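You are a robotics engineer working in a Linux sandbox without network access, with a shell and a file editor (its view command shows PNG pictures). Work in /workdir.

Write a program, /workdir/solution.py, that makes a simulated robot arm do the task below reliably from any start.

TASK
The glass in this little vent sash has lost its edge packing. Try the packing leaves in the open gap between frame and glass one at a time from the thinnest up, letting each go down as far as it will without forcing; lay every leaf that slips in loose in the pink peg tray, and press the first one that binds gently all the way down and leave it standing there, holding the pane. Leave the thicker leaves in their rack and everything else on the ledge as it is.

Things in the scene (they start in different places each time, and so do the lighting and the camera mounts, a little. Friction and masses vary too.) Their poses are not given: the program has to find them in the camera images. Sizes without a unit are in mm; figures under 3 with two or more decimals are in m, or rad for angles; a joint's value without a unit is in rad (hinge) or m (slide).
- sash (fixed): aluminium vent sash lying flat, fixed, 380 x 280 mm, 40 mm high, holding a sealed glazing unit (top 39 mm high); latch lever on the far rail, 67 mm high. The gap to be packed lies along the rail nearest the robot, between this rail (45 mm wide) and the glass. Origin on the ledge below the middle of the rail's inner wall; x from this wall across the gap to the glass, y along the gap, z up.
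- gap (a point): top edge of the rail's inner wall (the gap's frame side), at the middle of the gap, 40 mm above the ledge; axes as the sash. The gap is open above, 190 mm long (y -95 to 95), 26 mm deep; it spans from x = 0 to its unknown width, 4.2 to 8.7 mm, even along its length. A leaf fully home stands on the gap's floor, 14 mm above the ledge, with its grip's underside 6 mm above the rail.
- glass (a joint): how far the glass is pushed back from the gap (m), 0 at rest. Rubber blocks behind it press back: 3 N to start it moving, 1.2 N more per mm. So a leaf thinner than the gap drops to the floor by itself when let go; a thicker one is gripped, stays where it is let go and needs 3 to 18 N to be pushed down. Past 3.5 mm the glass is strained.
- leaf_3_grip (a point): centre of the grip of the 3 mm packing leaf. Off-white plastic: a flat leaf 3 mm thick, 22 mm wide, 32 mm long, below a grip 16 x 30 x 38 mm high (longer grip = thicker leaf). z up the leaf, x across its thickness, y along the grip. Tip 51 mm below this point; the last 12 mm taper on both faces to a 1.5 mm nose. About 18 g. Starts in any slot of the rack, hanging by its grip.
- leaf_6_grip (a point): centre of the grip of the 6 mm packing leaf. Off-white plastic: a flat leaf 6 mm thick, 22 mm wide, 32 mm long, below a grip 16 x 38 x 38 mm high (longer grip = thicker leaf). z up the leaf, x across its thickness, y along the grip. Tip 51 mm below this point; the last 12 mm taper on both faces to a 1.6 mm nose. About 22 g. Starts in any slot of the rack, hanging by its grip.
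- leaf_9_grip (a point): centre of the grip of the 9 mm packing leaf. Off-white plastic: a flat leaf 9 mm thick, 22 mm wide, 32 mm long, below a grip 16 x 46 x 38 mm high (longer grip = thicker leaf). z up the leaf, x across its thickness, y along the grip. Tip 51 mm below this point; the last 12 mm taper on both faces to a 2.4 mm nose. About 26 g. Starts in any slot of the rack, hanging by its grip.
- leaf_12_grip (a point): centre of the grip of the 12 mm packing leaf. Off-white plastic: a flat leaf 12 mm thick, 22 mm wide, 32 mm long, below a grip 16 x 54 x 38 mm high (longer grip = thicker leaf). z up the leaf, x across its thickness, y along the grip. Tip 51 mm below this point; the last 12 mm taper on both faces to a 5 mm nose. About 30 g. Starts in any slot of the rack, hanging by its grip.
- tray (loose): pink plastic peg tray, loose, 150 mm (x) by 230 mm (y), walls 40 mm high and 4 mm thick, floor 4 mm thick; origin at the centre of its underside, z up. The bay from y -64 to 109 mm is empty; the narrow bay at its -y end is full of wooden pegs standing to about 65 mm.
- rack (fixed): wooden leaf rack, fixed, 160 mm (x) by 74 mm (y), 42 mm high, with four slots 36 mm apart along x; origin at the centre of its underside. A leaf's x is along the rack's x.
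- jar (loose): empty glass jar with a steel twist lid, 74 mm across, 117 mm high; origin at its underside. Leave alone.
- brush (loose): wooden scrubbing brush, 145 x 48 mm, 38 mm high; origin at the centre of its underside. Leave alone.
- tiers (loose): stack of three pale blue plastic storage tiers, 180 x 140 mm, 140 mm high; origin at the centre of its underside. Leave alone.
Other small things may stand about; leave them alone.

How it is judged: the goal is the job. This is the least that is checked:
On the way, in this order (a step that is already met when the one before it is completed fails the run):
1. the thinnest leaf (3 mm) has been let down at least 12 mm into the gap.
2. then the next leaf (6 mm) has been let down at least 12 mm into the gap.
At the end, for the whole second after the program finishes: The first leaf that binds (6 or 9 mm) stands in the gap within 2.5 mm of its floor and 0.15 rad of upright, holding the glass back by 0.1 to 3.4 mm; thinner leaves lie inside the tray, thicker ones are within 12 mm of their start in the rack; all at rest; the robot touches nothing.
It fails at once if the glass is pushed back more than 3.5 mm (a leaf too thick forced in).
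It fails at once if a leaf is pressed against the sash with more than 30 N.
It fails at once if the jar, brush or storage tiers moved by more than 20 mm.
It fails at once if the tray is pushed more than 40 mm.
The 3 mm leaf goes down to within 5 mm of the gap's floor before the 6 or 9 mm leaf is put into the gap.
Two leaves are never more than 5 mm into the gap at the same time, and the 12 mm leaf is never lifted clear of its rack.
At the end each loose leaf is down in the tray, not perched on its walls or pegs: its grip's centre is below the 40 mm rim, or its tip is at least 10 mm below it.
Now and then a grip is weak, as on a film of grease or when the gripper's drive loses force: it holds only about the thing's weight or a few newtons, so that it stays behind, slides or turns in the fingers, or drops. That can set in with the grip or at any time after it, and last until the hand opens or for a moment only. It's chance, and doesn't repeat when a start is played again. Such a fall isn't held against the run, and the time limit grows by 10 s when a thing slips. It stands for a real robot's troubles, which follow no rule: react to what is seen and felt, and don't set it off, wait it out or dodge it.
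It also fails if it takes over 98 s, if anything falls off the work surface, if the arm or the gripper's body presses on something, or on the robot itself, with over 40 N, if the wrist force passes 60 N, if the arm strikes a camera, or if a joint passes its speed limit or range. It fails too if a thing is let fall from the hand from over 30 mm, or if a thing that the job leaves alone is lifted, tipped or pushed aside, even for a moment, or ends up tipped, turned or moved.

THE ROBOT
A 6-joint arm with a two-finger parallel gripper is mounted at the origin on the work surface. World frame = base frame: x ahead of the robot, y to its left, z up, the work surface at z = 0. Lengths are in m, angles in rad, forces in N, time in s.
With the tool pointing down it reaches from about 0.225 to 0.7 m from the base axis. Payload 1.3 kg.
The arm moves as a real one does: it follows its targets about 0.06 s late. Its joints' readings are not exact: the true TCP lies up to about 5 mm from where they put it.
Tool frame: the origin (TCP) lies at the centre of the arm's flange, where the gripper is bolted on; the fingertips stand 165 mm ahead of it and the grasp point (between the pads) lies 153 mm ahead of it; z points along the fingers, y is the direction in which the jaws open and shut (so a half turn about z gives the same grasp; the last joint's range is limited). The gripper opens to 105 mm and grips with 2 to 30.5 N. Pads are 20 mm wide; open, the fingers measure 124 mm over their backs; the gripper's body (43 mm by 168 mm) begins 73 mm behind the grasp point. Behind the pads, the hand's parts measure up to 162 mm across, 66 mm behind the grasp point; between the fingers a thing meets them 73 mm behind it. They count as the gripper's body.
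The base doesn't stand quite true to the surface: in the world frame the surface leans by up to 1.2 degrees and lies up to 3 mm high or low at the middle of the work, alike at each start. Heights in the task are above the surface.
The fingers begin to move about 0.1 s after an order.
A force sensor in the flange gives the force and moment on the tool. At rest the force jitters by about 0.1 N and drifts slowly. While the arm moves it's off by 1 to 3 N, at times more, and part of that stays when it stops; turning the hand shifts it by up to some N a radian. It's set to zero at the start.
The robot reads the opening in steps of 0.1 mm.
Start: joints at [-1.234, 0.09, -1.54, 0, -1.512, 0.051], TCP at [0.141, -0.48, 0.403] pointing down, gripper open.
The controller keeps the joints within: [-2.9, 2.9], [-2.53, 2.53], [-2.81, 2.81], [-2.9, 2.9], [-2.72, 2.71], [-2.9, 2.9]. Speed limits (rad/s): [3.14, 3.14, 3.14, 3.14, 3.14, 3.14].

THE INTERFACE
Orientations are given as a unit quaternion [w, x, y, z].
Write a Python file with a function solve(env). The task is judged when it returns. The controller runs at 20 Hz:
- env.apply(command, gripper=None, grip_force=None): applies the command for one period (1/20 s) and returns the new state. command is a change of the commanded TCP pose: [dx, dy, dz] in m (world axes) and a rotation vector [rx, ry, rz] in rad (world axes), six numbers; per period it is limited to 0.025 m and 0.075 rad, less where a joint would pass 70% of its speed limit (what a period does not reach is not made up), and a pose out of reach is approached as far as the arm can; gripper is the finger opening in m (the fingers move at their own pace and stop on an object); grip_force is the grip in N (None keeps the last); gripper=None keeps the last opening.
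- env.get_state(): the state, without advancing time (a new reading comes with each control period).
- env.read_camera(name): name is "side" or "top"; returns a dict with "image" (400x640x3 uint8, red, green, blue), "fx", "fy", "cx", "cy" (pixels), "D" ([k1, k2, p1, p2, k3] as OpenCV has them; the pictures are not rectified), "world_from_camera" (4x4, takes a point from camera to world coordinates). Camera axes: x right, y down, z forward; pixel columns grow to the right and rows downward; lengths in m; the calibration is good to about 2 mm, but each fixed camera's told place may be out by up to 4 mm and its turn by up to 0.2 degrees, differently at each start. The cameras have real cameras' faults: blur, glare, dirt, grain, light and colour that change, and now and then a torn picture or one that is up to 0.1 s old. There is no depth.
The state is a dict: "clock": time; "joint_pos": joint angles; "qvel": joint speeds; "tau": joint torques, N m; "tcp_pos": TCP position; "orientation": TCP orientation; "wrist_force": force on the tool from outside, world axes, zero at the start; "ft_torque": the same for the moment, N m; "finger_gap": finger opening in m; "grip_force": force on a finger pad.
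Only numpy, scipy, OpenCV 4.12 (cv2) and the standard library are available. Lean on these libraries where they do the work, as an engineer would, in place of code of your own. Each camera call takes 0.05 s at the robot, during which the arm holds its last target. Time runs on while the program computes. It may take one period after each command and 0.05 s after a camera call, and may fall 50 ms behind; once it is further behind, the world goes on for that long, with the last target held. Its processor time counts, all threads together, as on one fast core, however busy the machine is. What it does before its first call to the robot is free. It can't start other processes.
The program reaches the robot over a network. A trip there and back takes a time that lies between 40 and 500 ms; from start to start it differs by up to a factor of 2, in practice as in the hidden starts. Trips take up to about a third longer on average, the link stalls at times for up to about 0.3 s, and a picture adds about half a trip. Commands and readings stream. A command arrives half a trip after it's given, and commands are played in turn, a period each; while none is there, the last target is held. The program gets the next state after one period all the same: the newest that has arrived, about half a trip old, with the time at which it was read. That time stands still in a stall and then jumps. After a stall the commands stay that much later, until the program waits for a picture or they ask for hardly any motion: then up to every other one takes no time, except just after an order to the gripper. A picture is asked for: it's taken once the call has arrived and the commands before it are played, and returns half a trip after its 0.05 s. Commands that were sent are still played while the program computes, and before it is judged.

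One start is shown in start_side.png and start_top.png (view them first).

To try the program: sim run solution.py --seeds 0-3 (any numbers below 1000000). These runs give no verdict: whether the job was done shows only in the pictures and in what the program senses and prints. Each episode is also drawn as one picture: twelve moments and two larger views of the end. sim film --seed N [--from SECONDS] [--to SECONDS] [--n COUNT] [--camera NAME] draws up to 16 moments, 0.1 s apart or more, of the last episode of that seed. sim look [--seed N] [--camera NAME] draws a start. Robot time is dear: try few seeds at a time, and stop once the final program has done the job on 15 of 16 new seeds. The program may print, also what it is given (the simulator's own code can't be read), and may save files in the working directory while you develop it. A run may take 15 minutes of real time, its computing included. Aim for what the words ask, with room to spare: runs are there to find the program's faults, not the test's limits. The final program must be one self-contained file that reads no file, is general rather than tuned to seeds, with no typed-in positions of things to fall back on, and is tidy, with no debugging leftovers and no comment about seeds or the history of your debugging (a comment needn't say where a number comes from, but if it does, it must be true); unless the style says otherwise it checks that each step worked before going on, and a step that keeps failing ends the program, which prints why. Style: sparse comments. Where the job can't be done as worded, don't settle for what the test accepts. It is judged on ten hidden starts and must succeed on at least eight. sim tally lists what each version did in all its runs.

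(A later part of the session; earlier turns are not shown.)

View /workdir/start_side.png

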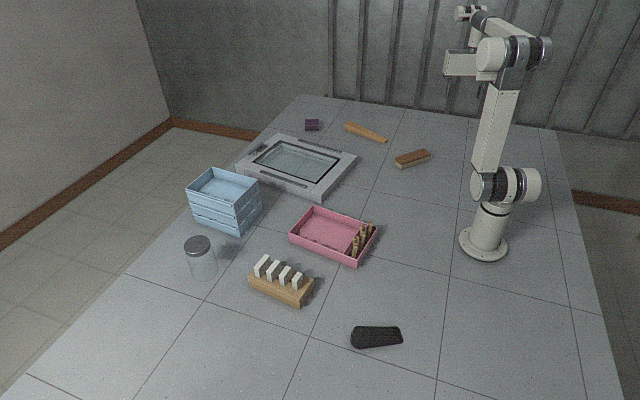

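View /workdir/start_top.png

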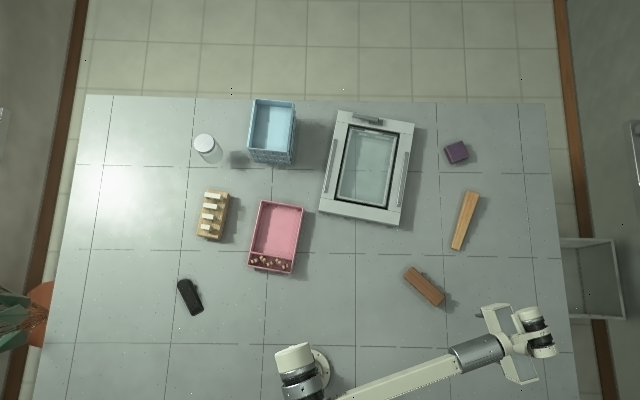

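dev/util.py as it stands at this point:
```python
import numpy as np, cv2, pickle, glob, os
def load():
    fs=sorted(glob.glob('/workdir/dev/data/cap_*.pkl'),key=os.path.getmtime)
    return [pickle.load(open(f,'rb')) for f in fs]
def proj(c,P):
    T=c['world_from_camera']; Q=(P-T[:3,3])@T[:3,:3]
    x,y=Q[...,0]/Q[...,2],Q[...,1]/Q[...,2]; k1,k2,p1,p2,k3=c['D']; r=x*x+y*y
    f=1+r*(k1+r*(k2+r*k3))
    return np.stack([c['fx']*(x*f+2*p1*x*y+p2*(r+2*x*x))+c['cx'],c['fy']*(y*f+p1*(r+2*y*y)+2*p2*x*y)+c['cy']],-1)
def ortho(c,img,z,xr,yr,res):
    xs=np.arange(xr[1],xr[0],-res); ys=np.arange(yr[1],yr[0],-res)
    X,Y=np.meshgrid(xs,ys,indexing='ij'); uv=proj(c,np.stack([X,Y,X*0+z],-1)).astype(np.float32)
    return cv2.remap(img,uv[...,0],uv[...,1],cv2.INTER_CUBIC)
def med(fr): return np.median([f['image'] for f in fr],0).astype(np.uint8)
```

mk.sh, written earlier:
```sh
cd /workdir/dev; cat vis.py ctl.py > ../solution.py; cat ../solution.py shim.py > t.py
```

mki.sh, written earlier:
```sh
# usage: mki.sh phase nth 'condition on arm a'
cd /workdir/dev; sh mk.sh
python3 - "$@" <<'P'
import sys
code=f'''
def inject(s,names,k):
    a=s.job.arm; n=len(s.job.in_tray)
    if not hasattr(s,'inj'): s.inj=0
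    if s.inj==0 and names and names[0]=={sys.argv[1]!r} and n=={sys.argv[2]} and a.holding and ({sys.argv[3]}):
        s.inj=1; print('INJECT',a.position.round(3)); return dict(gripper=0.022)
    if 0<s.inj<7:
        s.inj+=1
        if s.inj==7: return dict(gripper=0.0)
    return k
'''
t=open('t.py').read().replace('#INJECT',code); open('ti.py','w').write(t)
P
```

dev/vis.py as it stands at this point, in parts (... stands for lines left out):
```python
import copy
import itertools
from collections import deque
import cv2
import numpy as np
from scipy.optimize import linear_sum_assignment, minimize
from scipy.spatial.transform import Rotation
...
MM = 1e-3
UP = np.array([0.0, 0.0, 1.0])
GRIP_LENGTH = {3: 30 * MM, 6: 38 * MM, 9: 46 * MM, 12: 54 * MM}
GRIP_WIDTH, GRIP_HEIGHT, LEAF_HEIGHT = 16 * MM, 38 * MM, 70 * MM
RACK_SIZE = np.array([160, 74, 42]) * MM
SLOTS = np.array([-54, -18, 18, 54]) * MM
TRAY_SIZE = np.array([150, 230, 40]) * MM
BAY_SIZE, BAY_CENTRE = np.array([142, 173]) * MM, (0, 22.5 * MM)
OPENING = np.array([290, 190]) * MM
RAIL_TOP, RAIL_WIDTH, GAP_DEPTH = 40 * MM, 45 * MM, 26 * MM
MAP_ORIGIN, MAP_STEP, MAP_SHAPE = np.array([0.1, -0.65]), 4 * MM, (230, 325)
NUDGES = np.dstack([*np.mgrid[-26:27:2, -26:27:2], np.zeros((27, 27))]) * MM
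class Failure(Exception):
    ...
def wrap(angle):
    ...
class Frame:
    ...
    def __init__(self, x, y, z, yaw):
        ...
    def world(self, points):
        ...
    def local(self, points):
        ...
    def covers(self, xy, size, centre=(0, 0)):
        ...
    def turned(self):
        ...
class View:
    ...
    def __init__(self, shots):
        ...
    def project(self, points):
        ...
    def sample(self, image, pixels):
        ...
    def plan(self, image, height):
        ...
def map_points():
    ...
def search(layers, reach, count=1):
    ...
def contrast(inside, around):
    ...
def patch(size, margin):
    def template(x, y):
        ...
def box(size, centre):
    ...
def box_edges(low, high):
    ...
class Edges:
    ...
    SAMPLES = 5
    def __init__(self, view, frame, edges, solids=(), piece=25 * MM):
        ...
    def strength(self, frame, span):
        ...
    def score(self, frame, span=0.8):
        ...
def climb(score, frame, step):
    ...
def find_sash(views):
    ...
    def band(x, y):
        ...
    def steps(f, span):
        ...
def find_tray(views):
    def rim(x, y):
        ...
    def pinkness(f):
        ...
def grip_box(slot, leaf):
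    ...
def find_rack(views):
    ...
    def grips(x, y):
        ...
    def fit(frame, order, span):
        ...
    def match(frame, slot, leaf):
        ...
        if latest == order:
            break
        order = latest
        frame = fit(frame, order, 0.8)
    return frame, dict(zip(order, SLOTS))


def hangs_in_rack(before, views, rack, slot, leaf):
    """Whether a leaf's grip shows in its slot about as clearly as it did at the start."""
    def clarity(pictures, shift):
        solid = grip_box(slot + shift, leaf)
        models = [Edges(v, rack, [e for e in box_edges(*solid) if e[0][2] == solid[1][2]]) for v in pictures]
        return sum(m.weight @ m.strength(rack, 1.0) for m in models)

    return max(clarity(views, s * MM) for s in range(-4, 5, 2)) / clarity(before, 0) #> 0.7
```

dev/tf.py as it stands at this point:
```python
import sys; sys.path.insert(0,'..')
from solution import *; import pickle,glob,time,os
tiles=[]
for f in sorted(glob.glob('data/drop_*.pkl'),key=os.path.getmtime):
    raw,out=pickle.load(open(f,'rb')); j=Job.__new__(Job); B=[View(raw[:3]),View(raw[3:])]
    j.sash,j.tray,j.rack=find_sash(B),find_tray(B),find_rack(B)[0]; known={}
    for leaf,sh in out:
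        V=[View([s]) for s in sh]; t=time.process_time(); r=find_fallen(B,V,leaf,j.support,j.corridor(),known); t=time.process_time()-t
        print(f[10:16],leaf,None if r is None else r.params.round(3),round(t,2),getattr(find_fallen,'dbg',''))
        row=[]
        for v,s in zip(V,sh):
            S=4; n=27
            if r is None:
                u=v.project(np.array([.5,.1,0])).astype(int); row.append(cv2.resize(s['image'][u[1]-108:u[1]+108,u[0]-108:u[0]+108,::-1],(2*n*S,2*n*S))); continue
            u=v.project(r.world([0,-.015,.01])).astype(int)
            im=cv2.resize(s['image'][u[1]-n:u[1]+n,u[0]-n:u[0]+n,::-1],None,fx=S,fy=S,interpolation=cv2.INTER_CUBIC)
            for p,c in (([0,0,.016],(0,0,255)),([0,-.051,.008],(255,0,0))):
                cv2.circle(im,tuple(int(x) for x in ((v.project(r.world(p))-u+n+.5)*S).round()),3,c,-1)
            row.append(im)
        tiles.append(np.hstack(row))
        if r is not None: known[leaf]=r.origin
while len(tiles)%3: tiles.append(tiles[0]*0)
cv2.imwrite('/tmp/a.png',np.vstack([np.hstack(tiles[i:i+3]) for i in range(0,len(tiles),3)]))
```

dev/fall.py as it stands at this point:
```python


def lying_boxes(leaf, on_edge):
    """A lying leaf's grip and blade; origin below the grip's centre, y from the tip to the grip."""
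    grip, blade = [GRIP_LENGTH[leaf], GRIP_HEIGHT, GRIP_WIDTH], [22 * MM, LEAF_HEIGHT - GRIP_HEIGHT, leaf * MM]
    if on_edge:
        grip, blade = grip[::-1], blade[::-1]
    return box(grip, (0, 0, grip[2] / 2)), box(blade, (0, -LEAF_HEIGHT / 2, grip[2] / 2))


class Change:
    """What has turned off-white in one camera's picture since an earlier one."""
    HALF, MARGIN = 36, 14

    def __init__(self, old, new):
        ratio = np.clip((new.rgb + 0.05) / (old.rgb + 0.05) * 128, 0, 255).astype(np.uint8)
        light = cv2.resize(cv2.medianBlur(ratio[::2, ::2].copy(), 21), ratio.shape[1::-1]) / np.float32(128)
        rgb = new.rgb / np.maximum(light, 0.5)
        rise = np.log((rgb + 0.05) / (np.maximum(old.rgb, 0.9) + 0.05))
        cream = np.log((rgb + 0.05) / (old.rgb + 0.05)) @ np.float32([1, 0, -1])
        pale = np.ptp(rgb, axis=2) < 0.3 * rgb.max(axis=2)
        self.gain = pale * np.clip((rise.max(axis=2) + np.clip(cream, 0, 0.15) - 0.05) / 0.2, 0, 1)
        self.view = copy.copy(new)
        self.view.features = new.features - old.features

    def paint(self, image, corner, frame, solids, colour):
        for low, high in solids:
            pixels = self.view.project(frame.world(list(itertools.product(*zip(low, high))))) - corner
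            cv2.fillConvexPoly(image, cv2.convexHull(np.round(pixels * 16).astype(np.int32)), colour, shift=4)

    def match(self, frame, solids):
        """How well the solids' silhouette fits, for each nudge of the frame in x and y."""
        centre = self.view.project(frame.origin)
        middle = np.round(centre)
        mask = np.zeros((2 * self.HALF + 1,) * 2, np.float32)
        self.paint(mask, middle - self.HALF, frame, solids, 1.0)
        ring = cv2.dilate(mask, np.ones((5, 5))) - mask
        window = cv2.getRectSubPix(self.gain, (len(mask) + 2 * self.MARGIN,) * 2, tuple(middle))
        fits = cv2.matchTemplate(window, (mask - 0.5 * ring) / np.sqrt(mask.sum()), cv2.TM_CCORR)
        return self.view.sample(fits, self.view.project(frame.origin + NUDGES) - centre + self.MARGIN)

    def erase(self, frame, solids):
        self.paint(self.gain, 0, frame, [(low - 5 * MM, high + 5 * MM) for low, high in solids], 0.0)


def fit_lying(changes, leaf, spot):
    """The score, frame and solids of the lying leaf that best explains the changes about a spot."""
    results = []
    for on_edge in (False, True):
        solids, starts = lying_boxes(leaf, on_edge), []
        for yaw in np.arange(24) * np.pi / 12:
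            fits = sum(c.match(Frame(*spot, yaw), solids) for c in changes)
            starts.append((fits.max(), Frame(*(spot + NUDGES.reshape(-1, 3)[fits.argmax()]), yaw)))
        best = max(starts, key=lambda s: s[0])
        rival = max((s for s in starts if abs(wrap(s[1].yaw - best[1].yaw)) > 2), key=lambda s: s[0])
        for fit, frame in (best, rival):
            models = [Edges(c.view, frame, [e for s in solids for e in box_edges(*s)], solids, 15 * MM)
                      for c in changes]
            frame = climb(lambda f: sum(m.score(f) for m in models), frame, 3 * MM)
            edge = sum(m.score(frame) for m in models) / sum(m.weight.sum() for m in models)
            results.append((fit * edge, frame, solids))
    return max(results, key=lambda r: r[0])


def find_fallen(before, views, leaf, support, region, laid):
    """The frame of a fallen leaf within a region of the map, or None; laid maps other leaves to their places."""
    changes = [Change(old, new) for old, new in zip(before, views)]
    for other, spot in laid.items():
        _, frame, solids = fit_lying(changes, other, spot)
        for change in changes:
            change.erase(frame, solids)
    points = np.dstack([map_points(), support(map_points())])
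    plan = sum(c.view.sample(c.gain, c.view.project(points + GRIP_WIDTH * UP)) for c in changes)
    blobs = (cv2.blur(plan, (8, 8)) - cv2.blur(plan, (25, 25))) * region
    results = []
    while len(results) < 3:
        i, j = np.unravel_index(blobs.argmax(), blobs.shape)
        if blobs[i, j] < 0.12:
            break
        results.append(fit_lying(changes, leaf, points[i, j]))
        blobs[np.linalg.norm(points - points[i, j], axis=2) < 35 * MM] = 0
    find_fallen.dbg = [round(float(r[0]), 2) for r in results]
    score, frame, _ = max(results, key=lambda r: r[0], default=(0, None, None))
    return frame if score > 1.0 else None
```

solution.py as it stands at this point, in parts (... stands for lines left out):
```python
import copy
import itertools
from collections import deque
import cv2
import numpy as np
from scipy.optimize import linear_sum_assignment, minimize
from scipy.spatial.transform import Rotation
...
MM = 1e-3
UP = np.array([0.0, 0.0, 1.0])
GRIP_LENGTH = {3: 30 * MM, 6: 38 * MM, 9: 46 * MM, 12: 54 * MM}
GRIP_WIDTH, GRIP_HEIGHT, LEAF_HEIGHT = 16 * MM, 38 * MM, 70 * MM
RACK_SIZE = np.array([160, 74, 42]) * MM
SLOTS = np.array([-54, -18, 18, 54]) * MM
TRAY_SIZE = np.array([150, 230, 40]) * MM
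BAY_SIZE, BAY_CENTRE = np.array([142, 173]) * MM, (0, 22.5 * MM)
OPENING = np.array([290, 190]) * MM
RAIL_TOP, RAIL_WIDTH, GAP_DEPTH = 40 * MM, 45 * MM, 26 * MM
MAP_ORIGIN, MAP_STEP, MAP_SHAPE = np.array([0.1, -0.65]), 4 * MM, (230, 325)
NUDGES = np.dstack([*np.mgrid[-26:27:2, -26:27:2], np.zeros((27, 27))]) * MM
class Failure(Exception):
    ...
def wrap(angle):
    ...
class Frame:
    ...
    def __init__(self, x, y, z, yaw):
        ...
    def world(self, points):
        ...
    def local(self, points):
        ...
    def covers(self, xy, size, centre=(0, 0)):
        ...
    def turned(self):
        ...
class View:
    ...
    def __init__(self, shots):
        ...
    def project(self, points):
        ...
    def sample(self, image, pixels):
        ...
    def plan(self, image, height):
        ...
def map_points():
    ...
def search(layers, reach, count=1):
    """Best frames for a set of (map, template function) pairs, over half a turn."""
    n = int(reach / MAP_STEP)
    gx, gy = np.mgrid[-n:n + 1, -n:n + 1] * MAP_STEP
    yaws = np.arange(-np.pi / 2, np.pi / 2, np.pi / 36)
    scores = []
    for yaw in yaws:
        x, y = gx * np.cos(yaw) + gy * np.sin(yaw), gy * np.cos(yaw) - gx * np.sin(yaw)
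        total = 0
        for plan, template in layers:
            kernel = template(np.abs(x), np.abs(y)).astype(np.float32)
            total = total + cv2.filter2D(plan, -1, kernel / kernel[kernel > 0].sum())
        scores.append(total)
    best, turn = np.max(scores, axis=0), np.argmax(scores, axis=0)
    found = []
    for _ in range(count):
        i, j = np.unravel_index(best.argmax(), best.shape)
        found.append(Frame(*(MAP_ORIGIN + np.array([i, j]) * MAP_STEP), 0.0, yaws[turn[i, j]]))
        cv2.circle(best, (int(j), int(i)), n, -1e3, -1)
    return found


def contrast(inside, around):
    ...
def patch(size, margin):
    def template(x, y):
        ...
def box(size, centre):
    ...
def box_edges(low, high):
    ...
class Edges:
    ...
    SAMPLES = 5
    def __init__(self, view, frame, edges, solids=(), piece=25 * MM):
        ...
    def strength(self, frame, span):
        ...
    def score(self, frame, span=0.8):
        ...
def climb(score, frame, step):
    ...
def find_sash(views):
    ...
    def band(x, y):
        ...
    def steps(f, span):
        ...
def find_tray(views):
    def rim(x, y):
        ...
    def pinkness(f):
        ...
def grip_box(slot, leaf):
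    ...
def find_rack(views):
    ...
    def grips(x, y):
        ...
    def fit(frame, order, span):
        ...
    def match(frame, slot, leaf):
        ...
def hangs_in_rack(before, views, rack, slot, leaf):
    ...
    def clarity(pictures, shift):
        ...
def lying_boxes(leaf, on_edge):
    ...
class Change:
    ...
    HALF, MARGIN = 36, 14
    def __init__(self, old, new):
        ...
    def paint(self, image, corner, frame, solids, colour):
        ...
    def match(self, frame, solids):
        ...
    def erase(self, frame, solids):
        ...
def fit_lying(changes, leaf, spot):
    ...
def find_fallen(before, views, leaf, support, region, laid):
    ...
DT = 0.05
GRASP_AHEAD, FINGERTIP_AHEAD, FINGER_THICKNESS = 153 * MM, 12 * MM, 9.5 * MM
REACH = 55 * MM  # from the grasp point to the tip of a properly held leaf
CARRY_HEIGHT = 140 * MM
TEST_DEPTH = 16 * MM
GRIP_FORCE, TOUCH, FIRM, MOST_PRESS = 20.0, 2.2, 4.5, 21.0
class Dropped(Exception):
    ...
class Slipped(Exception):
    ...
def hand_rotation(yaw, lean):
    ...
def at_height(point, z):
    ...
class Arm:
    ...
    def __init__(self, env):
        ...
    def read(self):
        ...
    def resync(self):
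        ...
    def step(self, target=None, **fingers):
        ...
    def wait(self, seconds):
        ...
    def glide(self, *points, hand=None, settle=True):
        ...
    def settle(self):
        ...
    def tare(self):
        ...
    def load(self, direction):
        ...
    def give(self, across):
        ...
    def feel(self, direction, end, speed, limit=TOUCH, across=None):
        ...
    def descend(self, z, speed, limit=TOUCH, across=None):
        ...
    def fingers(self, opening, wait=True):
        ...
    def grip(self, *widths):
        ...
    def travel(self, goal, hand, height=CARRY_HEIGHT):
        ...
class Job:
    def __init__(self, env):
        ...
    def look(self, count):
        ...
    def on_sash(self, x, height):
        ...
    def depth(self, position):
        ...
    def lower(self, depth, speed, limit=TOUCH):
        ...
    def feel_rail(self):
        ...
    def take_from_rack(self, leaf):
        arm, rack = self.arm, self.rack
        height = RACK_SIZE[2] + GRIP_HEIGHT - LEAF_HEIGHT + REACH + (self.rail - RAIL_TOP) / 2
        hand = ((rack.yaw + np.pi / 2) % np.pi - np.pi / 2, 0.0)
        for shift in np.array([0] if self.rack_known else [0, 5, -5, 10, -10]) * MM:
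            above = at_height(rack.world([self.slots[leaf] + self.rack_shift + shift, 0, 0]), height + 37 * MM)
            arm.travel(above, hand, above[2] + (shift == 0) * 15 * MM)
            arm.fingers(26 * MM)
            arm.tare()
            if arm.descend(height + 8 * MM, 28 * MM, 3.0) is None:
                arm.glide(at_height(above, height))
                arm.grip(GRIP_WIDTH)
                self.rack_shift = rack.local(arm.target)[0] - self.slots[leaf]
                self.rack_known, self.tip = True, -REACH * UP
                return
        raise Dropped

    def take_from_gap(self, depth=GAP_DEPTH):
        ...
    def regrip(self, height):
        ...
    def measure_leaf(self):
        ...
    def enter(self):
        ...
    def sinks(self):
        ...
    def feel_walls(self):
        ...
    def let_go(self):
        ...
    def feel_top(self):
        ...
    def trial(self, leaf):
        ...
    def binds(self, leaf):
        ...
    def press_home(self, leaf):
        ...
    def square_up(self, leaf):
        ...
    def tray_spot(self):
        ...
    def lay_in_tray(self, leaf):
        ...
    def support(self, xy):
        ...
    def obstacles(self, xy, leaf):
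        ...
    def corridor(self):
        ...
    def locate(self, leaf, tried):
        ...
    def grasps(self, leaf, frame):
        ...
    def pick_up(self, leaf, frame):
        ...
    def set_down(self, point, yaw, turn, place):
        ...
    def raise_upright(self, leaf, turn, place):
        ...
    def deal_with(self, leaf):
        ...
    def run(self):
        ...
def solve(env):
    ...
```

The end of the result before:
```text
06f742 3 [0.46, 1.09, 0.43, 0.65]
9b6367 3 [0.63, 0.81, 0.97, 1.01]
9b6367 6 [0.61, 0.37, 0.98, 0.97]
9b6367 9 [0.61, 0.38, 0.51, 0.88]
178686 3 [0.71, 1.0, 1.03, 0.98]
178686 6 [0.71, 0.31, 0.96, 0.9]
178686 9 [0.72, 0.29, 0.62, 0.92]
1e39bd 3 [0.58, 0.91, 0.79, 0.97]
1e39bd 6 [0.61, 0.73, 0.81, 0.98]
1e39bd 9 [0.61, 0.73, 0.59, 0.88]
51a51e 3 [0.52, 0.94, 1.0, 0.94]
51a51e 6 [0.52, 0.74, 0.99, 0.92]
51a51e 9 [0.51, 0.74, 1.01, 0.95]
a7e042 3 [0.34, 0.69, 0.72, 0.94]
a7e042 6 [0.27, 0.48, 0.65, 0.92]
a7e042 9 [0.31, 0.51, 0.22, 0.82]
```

```bash
cd /workdir/dev; python3 - <<'E'
s=open('vis.py').read()
a=s.index("def hangs_in_rack")
s=s[:a]+'''def hangs_in_rack(before, views, rack, slot, leaf):
    """Whether a leaf's grip still hides the wood behind it."""
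    y, z = np.meshgrid(np.linspace(-0.4, 0.4, 9) * GRIP_LENGTH[leaf], np.linspace(0.3, 0.9, 7) * GRIP_HEIGHT)
    points = rack.world(np.dstack([np.full_like(y, slot), y, RACK_SIZE[2] + z]))
    old, new = (sum(v.sample(v.wood, v.project(points)).mean() for v in both) for both in (before, views))
    return new - old #< 0.05
'''
open('vis.py','w').write(s)
E
sh mk.sh; cat > th.py <<'E'
import sys; sys.path.insert(0,'..')
from solution import *; import pickle,glob,os
for f in sorted(glob.glob('data/drop_*.pkl'),key=os.path.getmtime):
    raw,out=pickle.load(open(f,'rb')); B=[View(raw[:3]),View(raw[3:])]; r,sl=find_rack(B)
    for leaf,sh in out:
        V=[View([s]) for s in sh]; print(f[10:16],leaf,[round(float(hangs_in_rack(B,V,r,sl[l],l)),2) for l in (3,6,9,12)])
E
python3 th.py
```

```text
06f742 3 [0.18, -0.02, 0.05, 0.01]
9b6367 3 [0.29, -0.01, -0.01, -0.01]
9b6367 6 [0.29, 0.29, -0.0, -0.0]
9b6367 9 [0.29, 0.29, 0.31, 0.01]
178686 3 [0.14, 0.01, -0.0, 0.01]
178686 6 [0.14, 0.34, 0.03, 0.02]
178686 9 [0.13, 0.34, 0.31, 0.0]
1e39bd 3 [0.26, -0.01, 0.0, -0.01]
1e39bd 6 [0.26, 0.27, 0.01, -0.01]
1e39bd 9 [0.26, 0.27, 0.26, -0.0]
51a51e 3 [0.29, -0.0, -0.0, 0.01]
51a51e 6 [0.29, 0.32, -0.0, 0.0]
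51a51e 9 [0.29, 0.32, -0.03, 0.0]
a7e042 3 [0.19, -0.01, -0.02, -0.01]
a7e042 6 [0.13, 0.13, -0.03, -0.01]
a7e042 9 [0.14, 0.13, 0.16, -0.02]
```

```bash
cd /workdir/dev; sed -i 's/return new - old #< 0.05/return new - old < 0.08/' vis.py; sed -i 's/\[0\] if self.rack_known else/[0, 4, -4] if self.rack_known else/' ctl.py; sed -i '/find_fallen.dbg/d' fall.py; sh mki.sh measure_leaf 0 'a.position[1]<0.05'; cd ..; sim run dev/ti.py --seeds 9; sh dev/mki.sh measure_leaf 1 'a.position[1]<0.27';  sim run dev/ti.py --seeds 8
```

```text
seed 9: ran (90.71 s, 1.14 s of it while the program computed)
  peaks (forces smoothed over 0.04 s; joint_speed as a share of its limit): {'wrist_N': 14.9, 'joint_speed': 0.58}
  printed:
    err -0.003776163171180913
    INJECT [0.493 0.029 0.139]
    the 3 mm leaf is not in the fingers
    [ 0.50384657 -0.20156412  0.02839031  3.15616667]
    the 3 mm leaf is loose and lies in the tray -0.055
    the 6 mm leaf is loose and lies in the tray -0.05443529901611828
    home 0.026149623274131978 9.386624887931745
    the 9 mm leaf binds and stands in the gap
    06f742 feel_rail@2.0 take_from_rack@9.2 measure_leaf@14.4 locate@16.5 pick_up@18.7 set_down@27.1 raise_upright@30.4 measure_leaf@35.5 enter@37.9 trial@39.8 let_go@40.9 take_from_gap@44.0 sinks@46.7 feel_walls@47.2 lay_in_tray@49.6 take_from_rack@54.0 measure_leaf@58.4 enter@62.7 sinks@64.7 lay_in_tray@66.5 take_from_rack@71.0 measure_leaf@75.2 enter@79.6 sinks@81.5 trial@82.0 let_go@83.4 feel_top@84.5 press_home@86.5 @88.6
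    middle -0.0026050624997904473 width 0.007676786449940324 rail 0.03484978288408243 shift -0.0055544868399382535
seed 9 drawn, picture: /workdir/pics/film_31_9.png
1 run
seed 8: stopped at 98.01 s: out of time (98.01 s, 3.12 s of it while the program computed)
  peaks (forces smoothed over 0.04 s; joint_speed as a share of its limit): {'wrist_N': 30.54, 'joint_speed': 0.56}
  printed:
    err 0.003454331403693732
    the 3 mm leaf is loose and lies in the tray -0.05512627447915476
    INJECT [0.43  0.265 0.139]
    the 6 mm leaf is not in the fingers
    [0.44043421 0.29594255 0.04574945 3.65235529]
    the 6 mm leaf is not in the fingers
    [0.43407138 0.30217781 0.04136562 1.42334541]
    the 6 mm leaf is not in the fingers
    [ 0.44370299  0.22344164 -0.01561359  1.67871428]
    the 6 mm leaf is not in the fingers
    [0.36469512 0.19064643 0.00200382 1.4429543 ]
    ne 527, in descend
        return self.feel(-UP, z * UP, speed, limit, across)
               ~~~~~~~~~^^^^^^^^^^^^^^^^^^^^^^^^^^^^^^^^^^^
      File "/workdir/dev/ti.py", line 516, in feel
        self.step(self.target + shift)
        ~~~~~~~~~^^^^^^^^^^^^^^^^^^^^^
      File "/workdir/dev/ti.py", line 432, in step
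        self.state = self.env.apply(np.r_[shift, (rotation * self.rotation.inv()).as_rotvec()], **fingers)
                     ~~~~~~~~~~~~~~^^^^^^^^^^^^^^^^^^^^^^^^^^^^^^^^^^^^^^^^^^^^^^^^^^^^^^^^^^^^^^^^^^^^^^^
      File "/workdir/dev/ti.py", line 984, in apply
        st=s.env.apply(c,**k); a=s.job.arm
    Over: ended
    
    1e39bd feel_rail@1.9 take_from_rack@9.7 measure_leaf@14.7 enter@18.9 sinks@21.1 feel_walls@22.8 lay_in_tray@24.5 take_from_rack@28.9 measure_leaf@33.0 locate@34.5 pick_up@36.9 locate@45.5 pick_up@51.4 locate@57.4 pick_up@61.4 locate@72.8 pick_up@78.2
    middle 0.004998485075363812 width 0.007986274822497974 rail 0.03522216726969406 shift 0.0013144457932108694
seed 8 drawn, picture: /workdir/pics/film_32_8.png
1 run
```

```bash
cd /workdir; sim film --seed 9 --from 25 --to 46 --n 16; cd dev; python3 - <<'E'
from util import *
log,shots,sash,rack=pickle.load(open('data/run_1e39bd.pkl','rb'))
P=np.array([.44,.25,.03]); r=[]
for n,c in shots[6:14]:
    u=proj(c,P).astype(int); r.append(cv2.resize(c['image'][u[1]-45:u[1]+45,u[0]-45:u[0]+45,::-1],None,fx=5,fy=5,interpolation=cv2.INTER_CUBIC))
cv2.imwrite('/tmp/a.png',np.vstack([np.hstack(r[::2]),np.hstack(r[1::2])]))
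last=0
for l in log:
    if l[0]=='pick_up' and (np.linalg.norm(l[4])>4 and l[1]-last>.3): last=l[1]; print(round(l[1],1),(l[3]*1e3).round(),l[4].round(),round(l[6]*1e3),round(l[7]))
E
```

View /tmp/a.png

View /workdir/pics/part_0_9.png

```text
picture: /workdir/pics/part_1_9.png
38.1 [ 335. -229.  206.] [ 3. -2.  1.] 64 0
38.5 [ 347. -169.  196.] [ 4. -3. -0.] 64 0
38.8 [361. -94. 183.] [ 7. -2.  0.] 64 0
39.2 [377. -15. 172.] [8. 0. 1.] 64 0
39.5 [388.  54. 158.] [10.  1. -2.] 64 0
39.8 [402. 125. 146.] [7. 4. 0.] 64 0
40.1 [411. 167. 139.] [ 9.  4. -0.] 64 0
40.5 [423. 227. 129.] [ 8.  6. -0.] 64 0
40.8 [431. 267. 122.] [ 9.  6. -1.] 64 0
41.1 [437. 294. 117.] [6. 7. 0.] 64 0
41.5 [441. 304. 103.] [7. 8. 1.] 64 0
44.0 [439. 302.  51.] [-3. -2.  8.] 64 4
44.4 [439. 302.  51.] [0. 0. 5.] 64 3
45.1 [438. 302.  51.] [ 0. -1. -4.] 3 0
45.5 [439. 302.  52.] [-0. -1. -5.] 12 0
51.4 [ 318. -311.  220.] [-5. -8. -5.] 13 0
51.7 [ 319. -309.  220.] [-5. -8. -5.] 36 0
52.0 [ 330. -252.  209.] [-4. -9. -5.] 64 0
52.4 [ 350. -143.  191.] [-4. -9. -4.] 64 0
52.7 [375. -16. 172.] [-1. -8. -4.] 64 0
53.2 [410. 179. 137.] [ 0. -7. -6.] 64 0
53.5 [426. 257. 123.] [-1. -9. -3.] 64 0
53.8 [434. 300. 115.] [  1. -10.  -5.] 64 0
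54.2 [435. 302.  93.] [ 0. -9. -4.] 64 0
56.1 [435. 302.  51.] [-3. -3.  5.] 64 1
56.6 [435. 302.  51.] [-0. -0.  6.] 64 3
57.0 [435. 302.  51.] [ 1.  4. -2.] 64 2
57.3 [435. 298.  51.] [ -2. -11.   6.] 71 6
61.4 [ 319. -310.  220.] [-5.  1. -6.] 74 0
61.7 [ 319. -310.  220.] [-5.  0. -6.] 53 0
62.0 [ 330. -265.  211.] [-5. -1. -6.] 50 0
62.4 [ 349. -188.  196.] [-5.  1. -7.] 50 0
62.7 [379. -70. 175.] [-2. -0. -6.] 50 0
63.0 [406.  48. 150.] [-0.  0. -6.] 50 0
63.4 [429. 140. 132.] [ 1.  1. -7.] 50 0
63.7 [446. 206. 119.] [ 1.  0. -6.] 50 0
64.0 [455. 226.  97.] [ 2.  1. -5.] 50 0
65.7 [452. 224.  48.] [-0. -0.  4.] 50 2
67.4 [456. 225. 115.] [ 2.  4. -0.] 96 0
67.8 [458. 225. 115.] [1. 6. 0.] 96 0
68.1 [460. 225. 115.] [-0.  7.  0.] 96 0
68.4 [461. 226.  81.] [ 1.  6. -1.] 96 0
71.5 [461. 226.   9.] [-2. -0.  8.] 96 4
71.9 [461. 226.   9.] [1. 1. 5.] 96 2
72.7 [460. 225.   9.] [-4. -2. -0.] 103 1
78.2 [ 318. -311.  220.] [-9. -8. -3.] 105 0
78.5 [ 318. -310.  220.] [-9. -7. -3.] 97 0
78.8 [ 321. -291.  215.] [ -8. -10.  -3.] 96 0
79.2 [ 326. -250.  207.] [-9. -9. -4.] 96 0
79.5 [ 333. -197.  196.] [-6. -9. -4.] 96 0
79.8 [ 341. -132.  182.] [ -4. -10.  -4.] 96 0
80.2 [351. -51. 166.] [-2. -7. -3.] 96 0
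80.5 [361.  26. 151.] [-1. -7. -4.] 96 0
80.9 [368.  95. 135.] [-1. -4. -4.] 96 0
81.2 [375. 149. 124.] [-1. -4. -3.] 96 0
81.5 [379. 177. 118.] [-1. -3. -3.] 96 0
82.0 [384. 190.  83.] [-1. -3. -3.] 96 0
83.5 [382. 189.  48.] [-4. -0.  7.] 96 3
85.0 [373. 189. 113.] [ 1. -4. -1.] 64 0
85.3 [369. 189. 113.] [-0. -6. -1.] 64 0
85.6 [366. 190. 113.] [-1. -6.  0.] 64 0
85.9 [365. 190.  78.] [-1. -6. -1.] 64 0
87.5 [366. 191.  46.] [-4. -1. 13.] 64 6
90.4 [373. 190.  48.] [-1.  0.  4.] 64 2
90.7 [374. 190.  48.] [1. 2. 5.] 64 2
92.0 [377. 192. 113.] [ 2.  4. -1.] 96 0
92.4 [380. 194. 113.] [1. 5. 1.] 96 0
92.7 [382. 195. 113.] [0. 6. 1.] 96 0
93.0 [383. 196.  76.] [1. 6. 1.] 96 0
94.5 [383. 196.  48.] [-3. -1.  7.] 96 3
```

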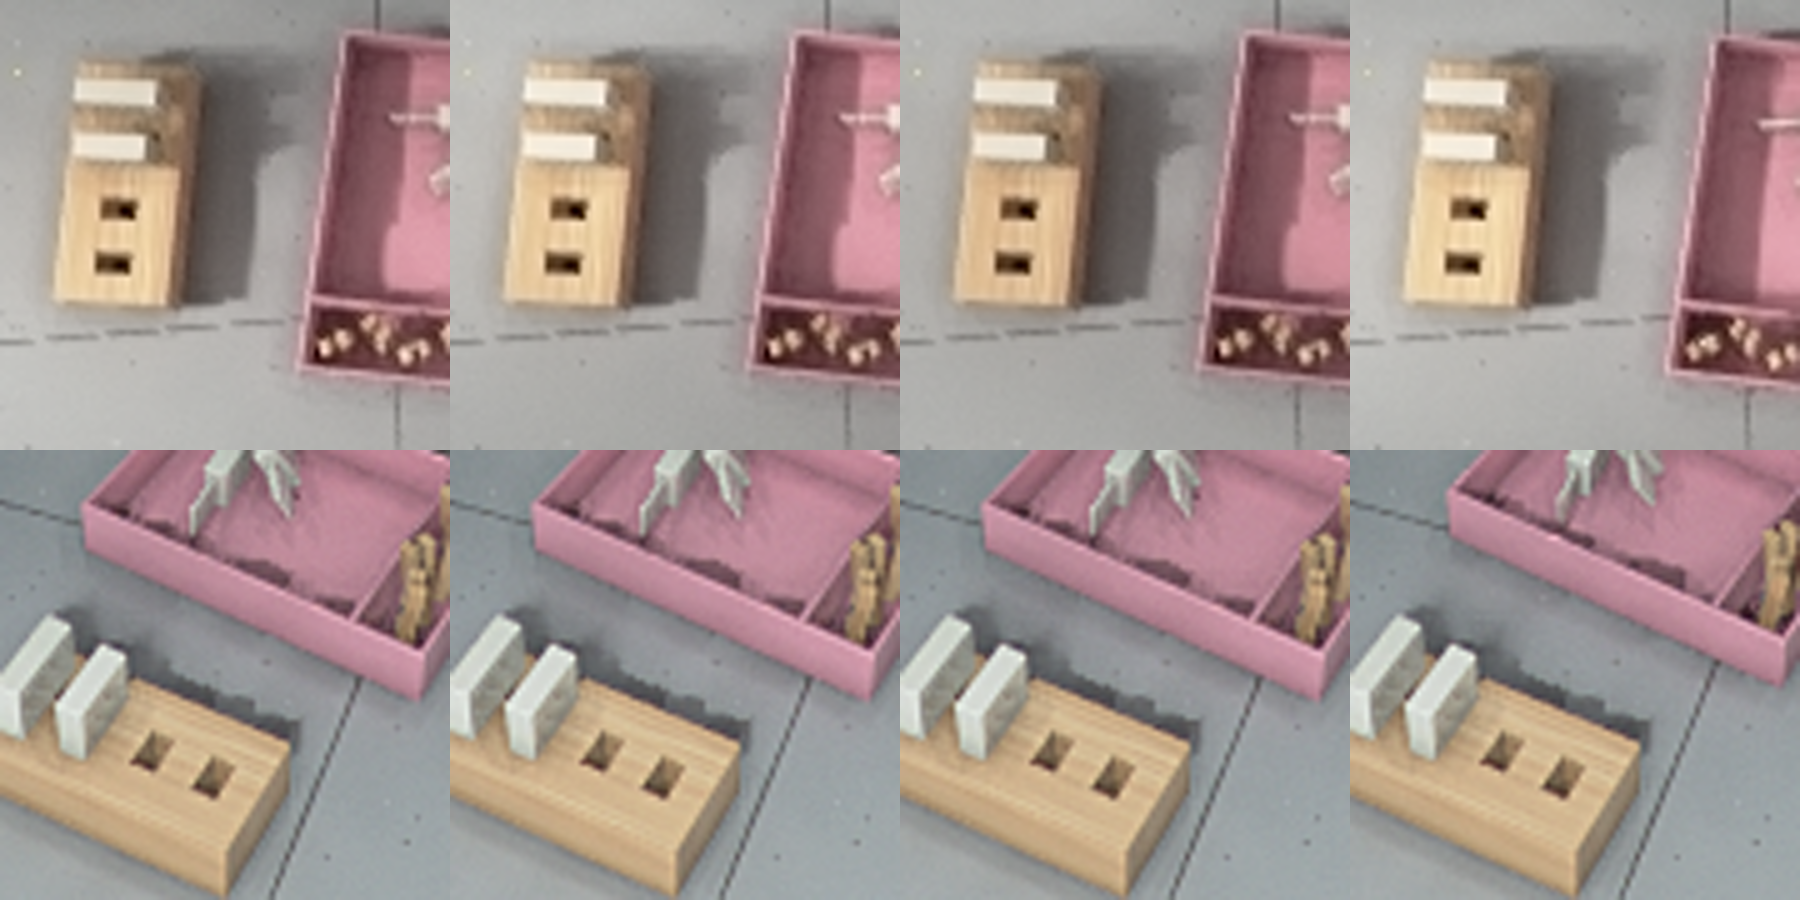

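```text
The path /workdir/pics/part_0_9.png does not exist. Please provide a valid path.
```

```bash
cd /workdir/dev; cp data/run_1e39bd.pkl data/keep_1e39bd.pkl; cat > tg.py <<'E'
import sys; sys.path.insert(0,'..')
from solution import *; import pickle, solution
log,shots,_,_=pickle.load(open('data/keep_1e39bd.pkl','rb')); raw=[s[1] for s in shots]
B=[View(raw[:3]),View(raw[3:6])]; V=[View([s]) for s in raw[6:8]]
j=Job.__new__(Job); j.sash,j.tray,(j.rack,j.slots)=find_sash(B),find_tray(B),find_rack(B)
fl=solution.fit_lying; keep=[]
def spy(c,l,s):
    g=[x.gain.copy() for x in c]; r=fl(c,l,s); print(l,s.round(3),round(r[0],2),r[1].params.round(3)); keep.append(g); return r
solution.fit_lying=spy
laid={3:j.tray.world([0,.06,.004])}
try: print(find_fallen(B,V,6,j.support,j.corridor(),laid))
except TypeError: print(find_fallen(B,V,6,j.support,j.corridor(),laid,j.rack,j.slots))
rows=[]
for k,(y,x) in enumerate(((180,190),(190,230))):
    rows.append(np.hstack([raw[6+k]['image'][y:y+130,x:x+160,::-1]]+[cv2.cvtColor((g[k]*255).astype(np.uint8),8)[y:y+130,x:x+160] for g in keep[:2]]))
cv2.imwrite('/tmp/a.png',cv2.resize(np.vstack(rows),None,fx=4,fy=4,interpolation=cv2.INTER_CUBIC))
E
python3 tg.py
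```

View /tmp/a.png

View /workdir/pics/part_1_9.png

```text
3 [0.504 0.098 0.003] 5.45 [5.030e-01 8.600e-02 4.000e-03 6.218e+00]
6 [0.436 0.31  0.042] 2.4 [0.44  0.296 0.046 3.652]
6 [0.44  0.234 0.   ] 1.93 [ 0.444  0.223 -0.016  1.657]
6 [0.476 0.226 0.   ] 1.73 [ 0.473  0.217 -0.014  4.237]
<solution.Frame object at 0x7fd42819d6d0>
```

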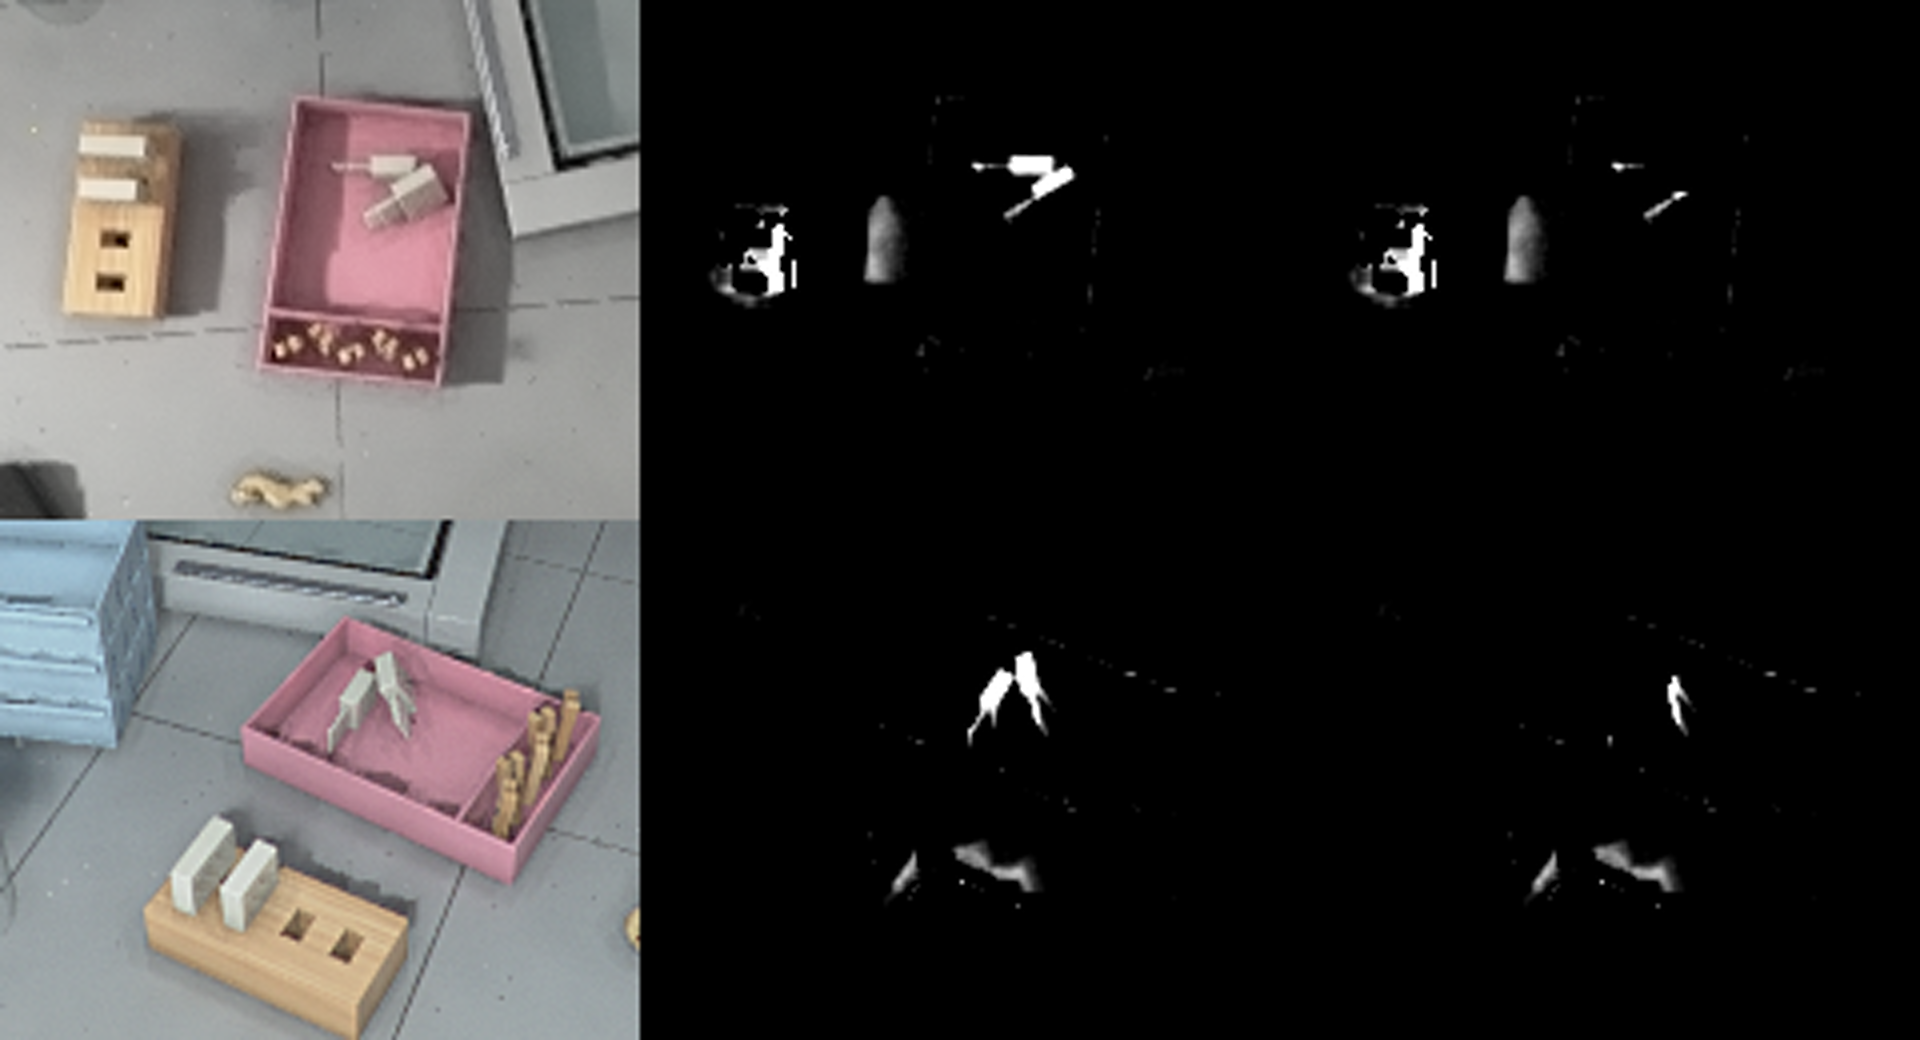

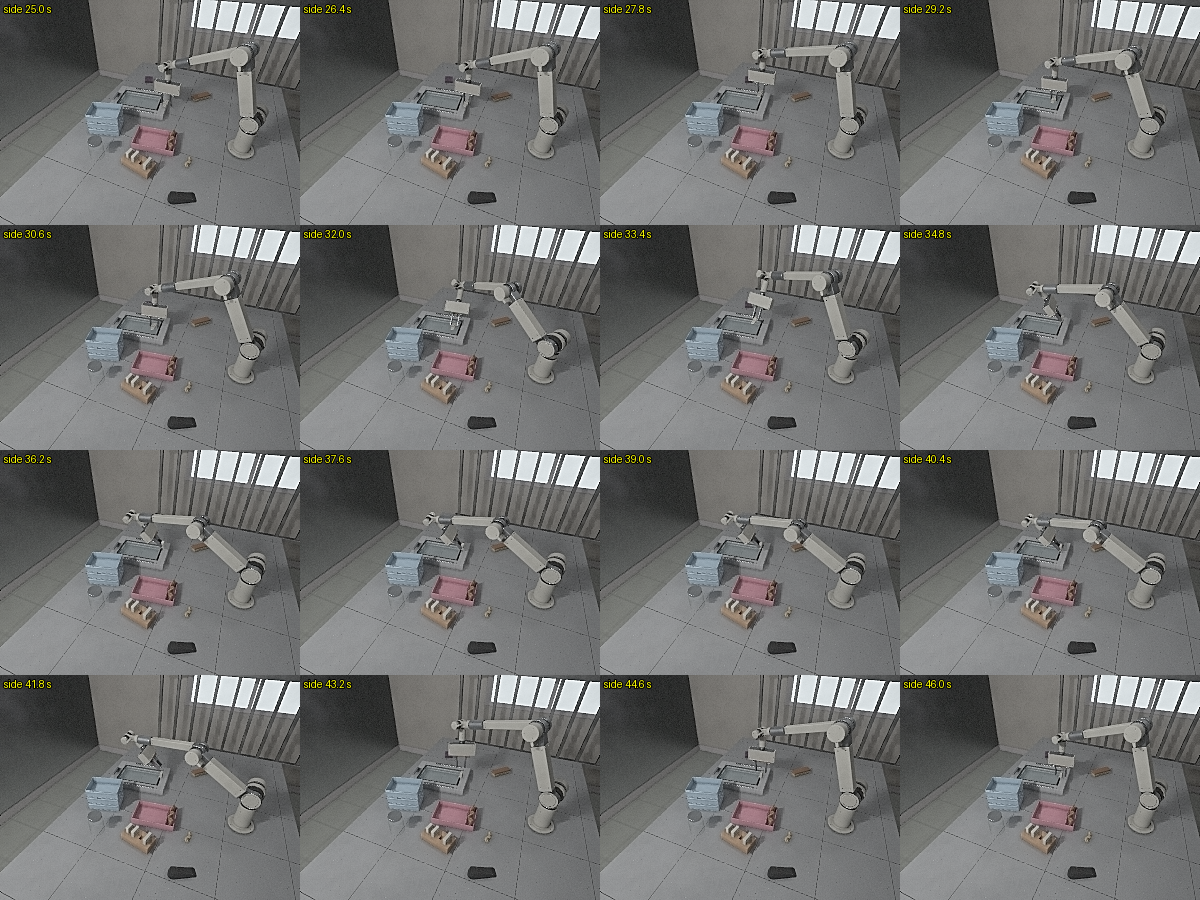

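```bash
cd /workdir/dev; python3 - <<'E'
s=open('fall.py').read()
def rep(a,b):
    global s
    assert a in s,a
    s=s.replace(a,b)
rep("ratio[::2, ::2].copy(), 21","ratio[::2, ::8].copy(), 21")
rep('''        pale = np.ptp(rgb, axis=2) < 0.3 * rgb.max(axis=2)
        self.gain = pale * np.clip((rise.max(axis=2) + np.clip(cream, 0, 0.15) - 0.05) / 0.2, 0, 1)
''','''        was, now = (np.ptp(c, axis=2) / (c.max(axis=2) + 0.05) for c in (old.rgb, rgb))
        whiter = np.maximum(rise.max(axis=2) + np.clip(cream, 0, 0.15), 1.5 * (was - now - 0.05))
        self.gain = (now < 0.25) * np.clip((whiter - 0.05) / 0.2, 0, 1)
''')
rep("(mask - 0.5 * ring) / np.sqrt(mask.sum()), cv2.TM_CCORR)","(mask - 0.3 * ring) / np.sqrt(mask.sum()), cv2.TM_CCORR)")
rep("window = cv2.getRectSubPix(self.gain,","window = cv2.getRectSubPix(self.gain,")
rep("low - 5 * MM, high + 5 * MM","low - 3 * MM, high + 3 * MM")
rep("def fit_lying(changes, leaf, spot):","def fit_lying(changes, leaf, spot, yaws=np.arange(24) * np.pi / 12):")
rep("for yaw in np.arange(24) * np.pi / 12:\n            fits","for yaw in yaws:\n            fits")
rep("key=lambda s: s[0])\n        for fit, frame in (best, rival)","key=lambda s: s[0])\n        for fit, frame in (best, rival)")
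rep("score > 1.0","score > 2.2")
rep("    score, frame, _ = max(results","    find_fallen.dbg = [round(float(r[0]), 2) for r in results]\n    score, frame, _ = max(results")
open('fall.py','w').write(s)
E
sh mk.sh; python3 tg.py; cp /tmp/a.png /tmp/b.png; OMP_NUM_THREADS=1 python3 tf.py
```

View /tmp/b.png

```text
3 [0.504 0.098 0.003] 7.1 [5.030e-01 8.600e-02 4.000e-03 6.218e+00]
6 [0.476 0.074 0.004] 3.9 [0.473 0.064 0.013 3.51 ]
6 [0.44 0.23 0.  ] 2.22 [ 0.444  0.223 -0.016  1.672]
6 [0.476 0.226 0.   ] 2.01 [ 0.482  0.237 -0.042  4.529]
<solution.Frame object at 0x7fa8b0906150>
06f742 3 [0.463 0.297 0.039 1.533] 0.51 [7.74, 4.14, 7.76]
9b6367 3 [ 0.543  0.219 -0.002  1.609] 0.53 [11.42, 9.95, 1.48]
9b6367 6 [ 0.519 -0.105  0.039  3.004] 0.67 [7.35, 6.61, 6.49]
9b6367 9 [0.492 0.086 0.002 0.27 ] 0.74 [3.98, 3.89, 1.14]
178686 3 [0.451 0.274 0.04  4.743] 0.54 [10.28, 4.05, 4.52]
178686 6 [ 0.501 -0.225  0.037  5.856] 0.67 [5.06, 1.77, 1.75]
178686 9 [ 4.900e-01 -2.800e-02 -1.000e-03  1.493e+00] 0.78 [10.03, 8.08, 3.13]
1e39bd 3 [0.487 0.198 0.005 4.528] 0.55 [9.39, 7.88, 0.91]
1e39bd 6 [ 0.535 -0.157  0.041  2.502] 0.68 [9.74, 7.68, 1.11]
1e39bd 9 [0.503 0.079 0.006 2.319] 0.81 [10.81, 11.0, 7.14]
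51a51e 3 [ 5.310e-01  9.700e-02 -3.000e-03  3.356e+00] 0.5 [11.63, 8.95, 0.81]
51a51e 6 [ 0.549 -0.083  0.035  3.431] 0.6 [6.0, 4.43, 1.95]
51a51e 9 None 0.76 [1.84, 0.78, 0.65]
a7e042 3 [ 0.611  0.435 -0.012  1.988] 0.53 [4.0, 2.95, 0.7]
a7e042 6 [ 0.514 -0.171  0.04   2.922] 0.67 [4.5, 4.5, 1.55]
a7e042 9 [0.543 0.274 0.007 5.318] 0.79 [3.56, 1.45, 3.51]
```

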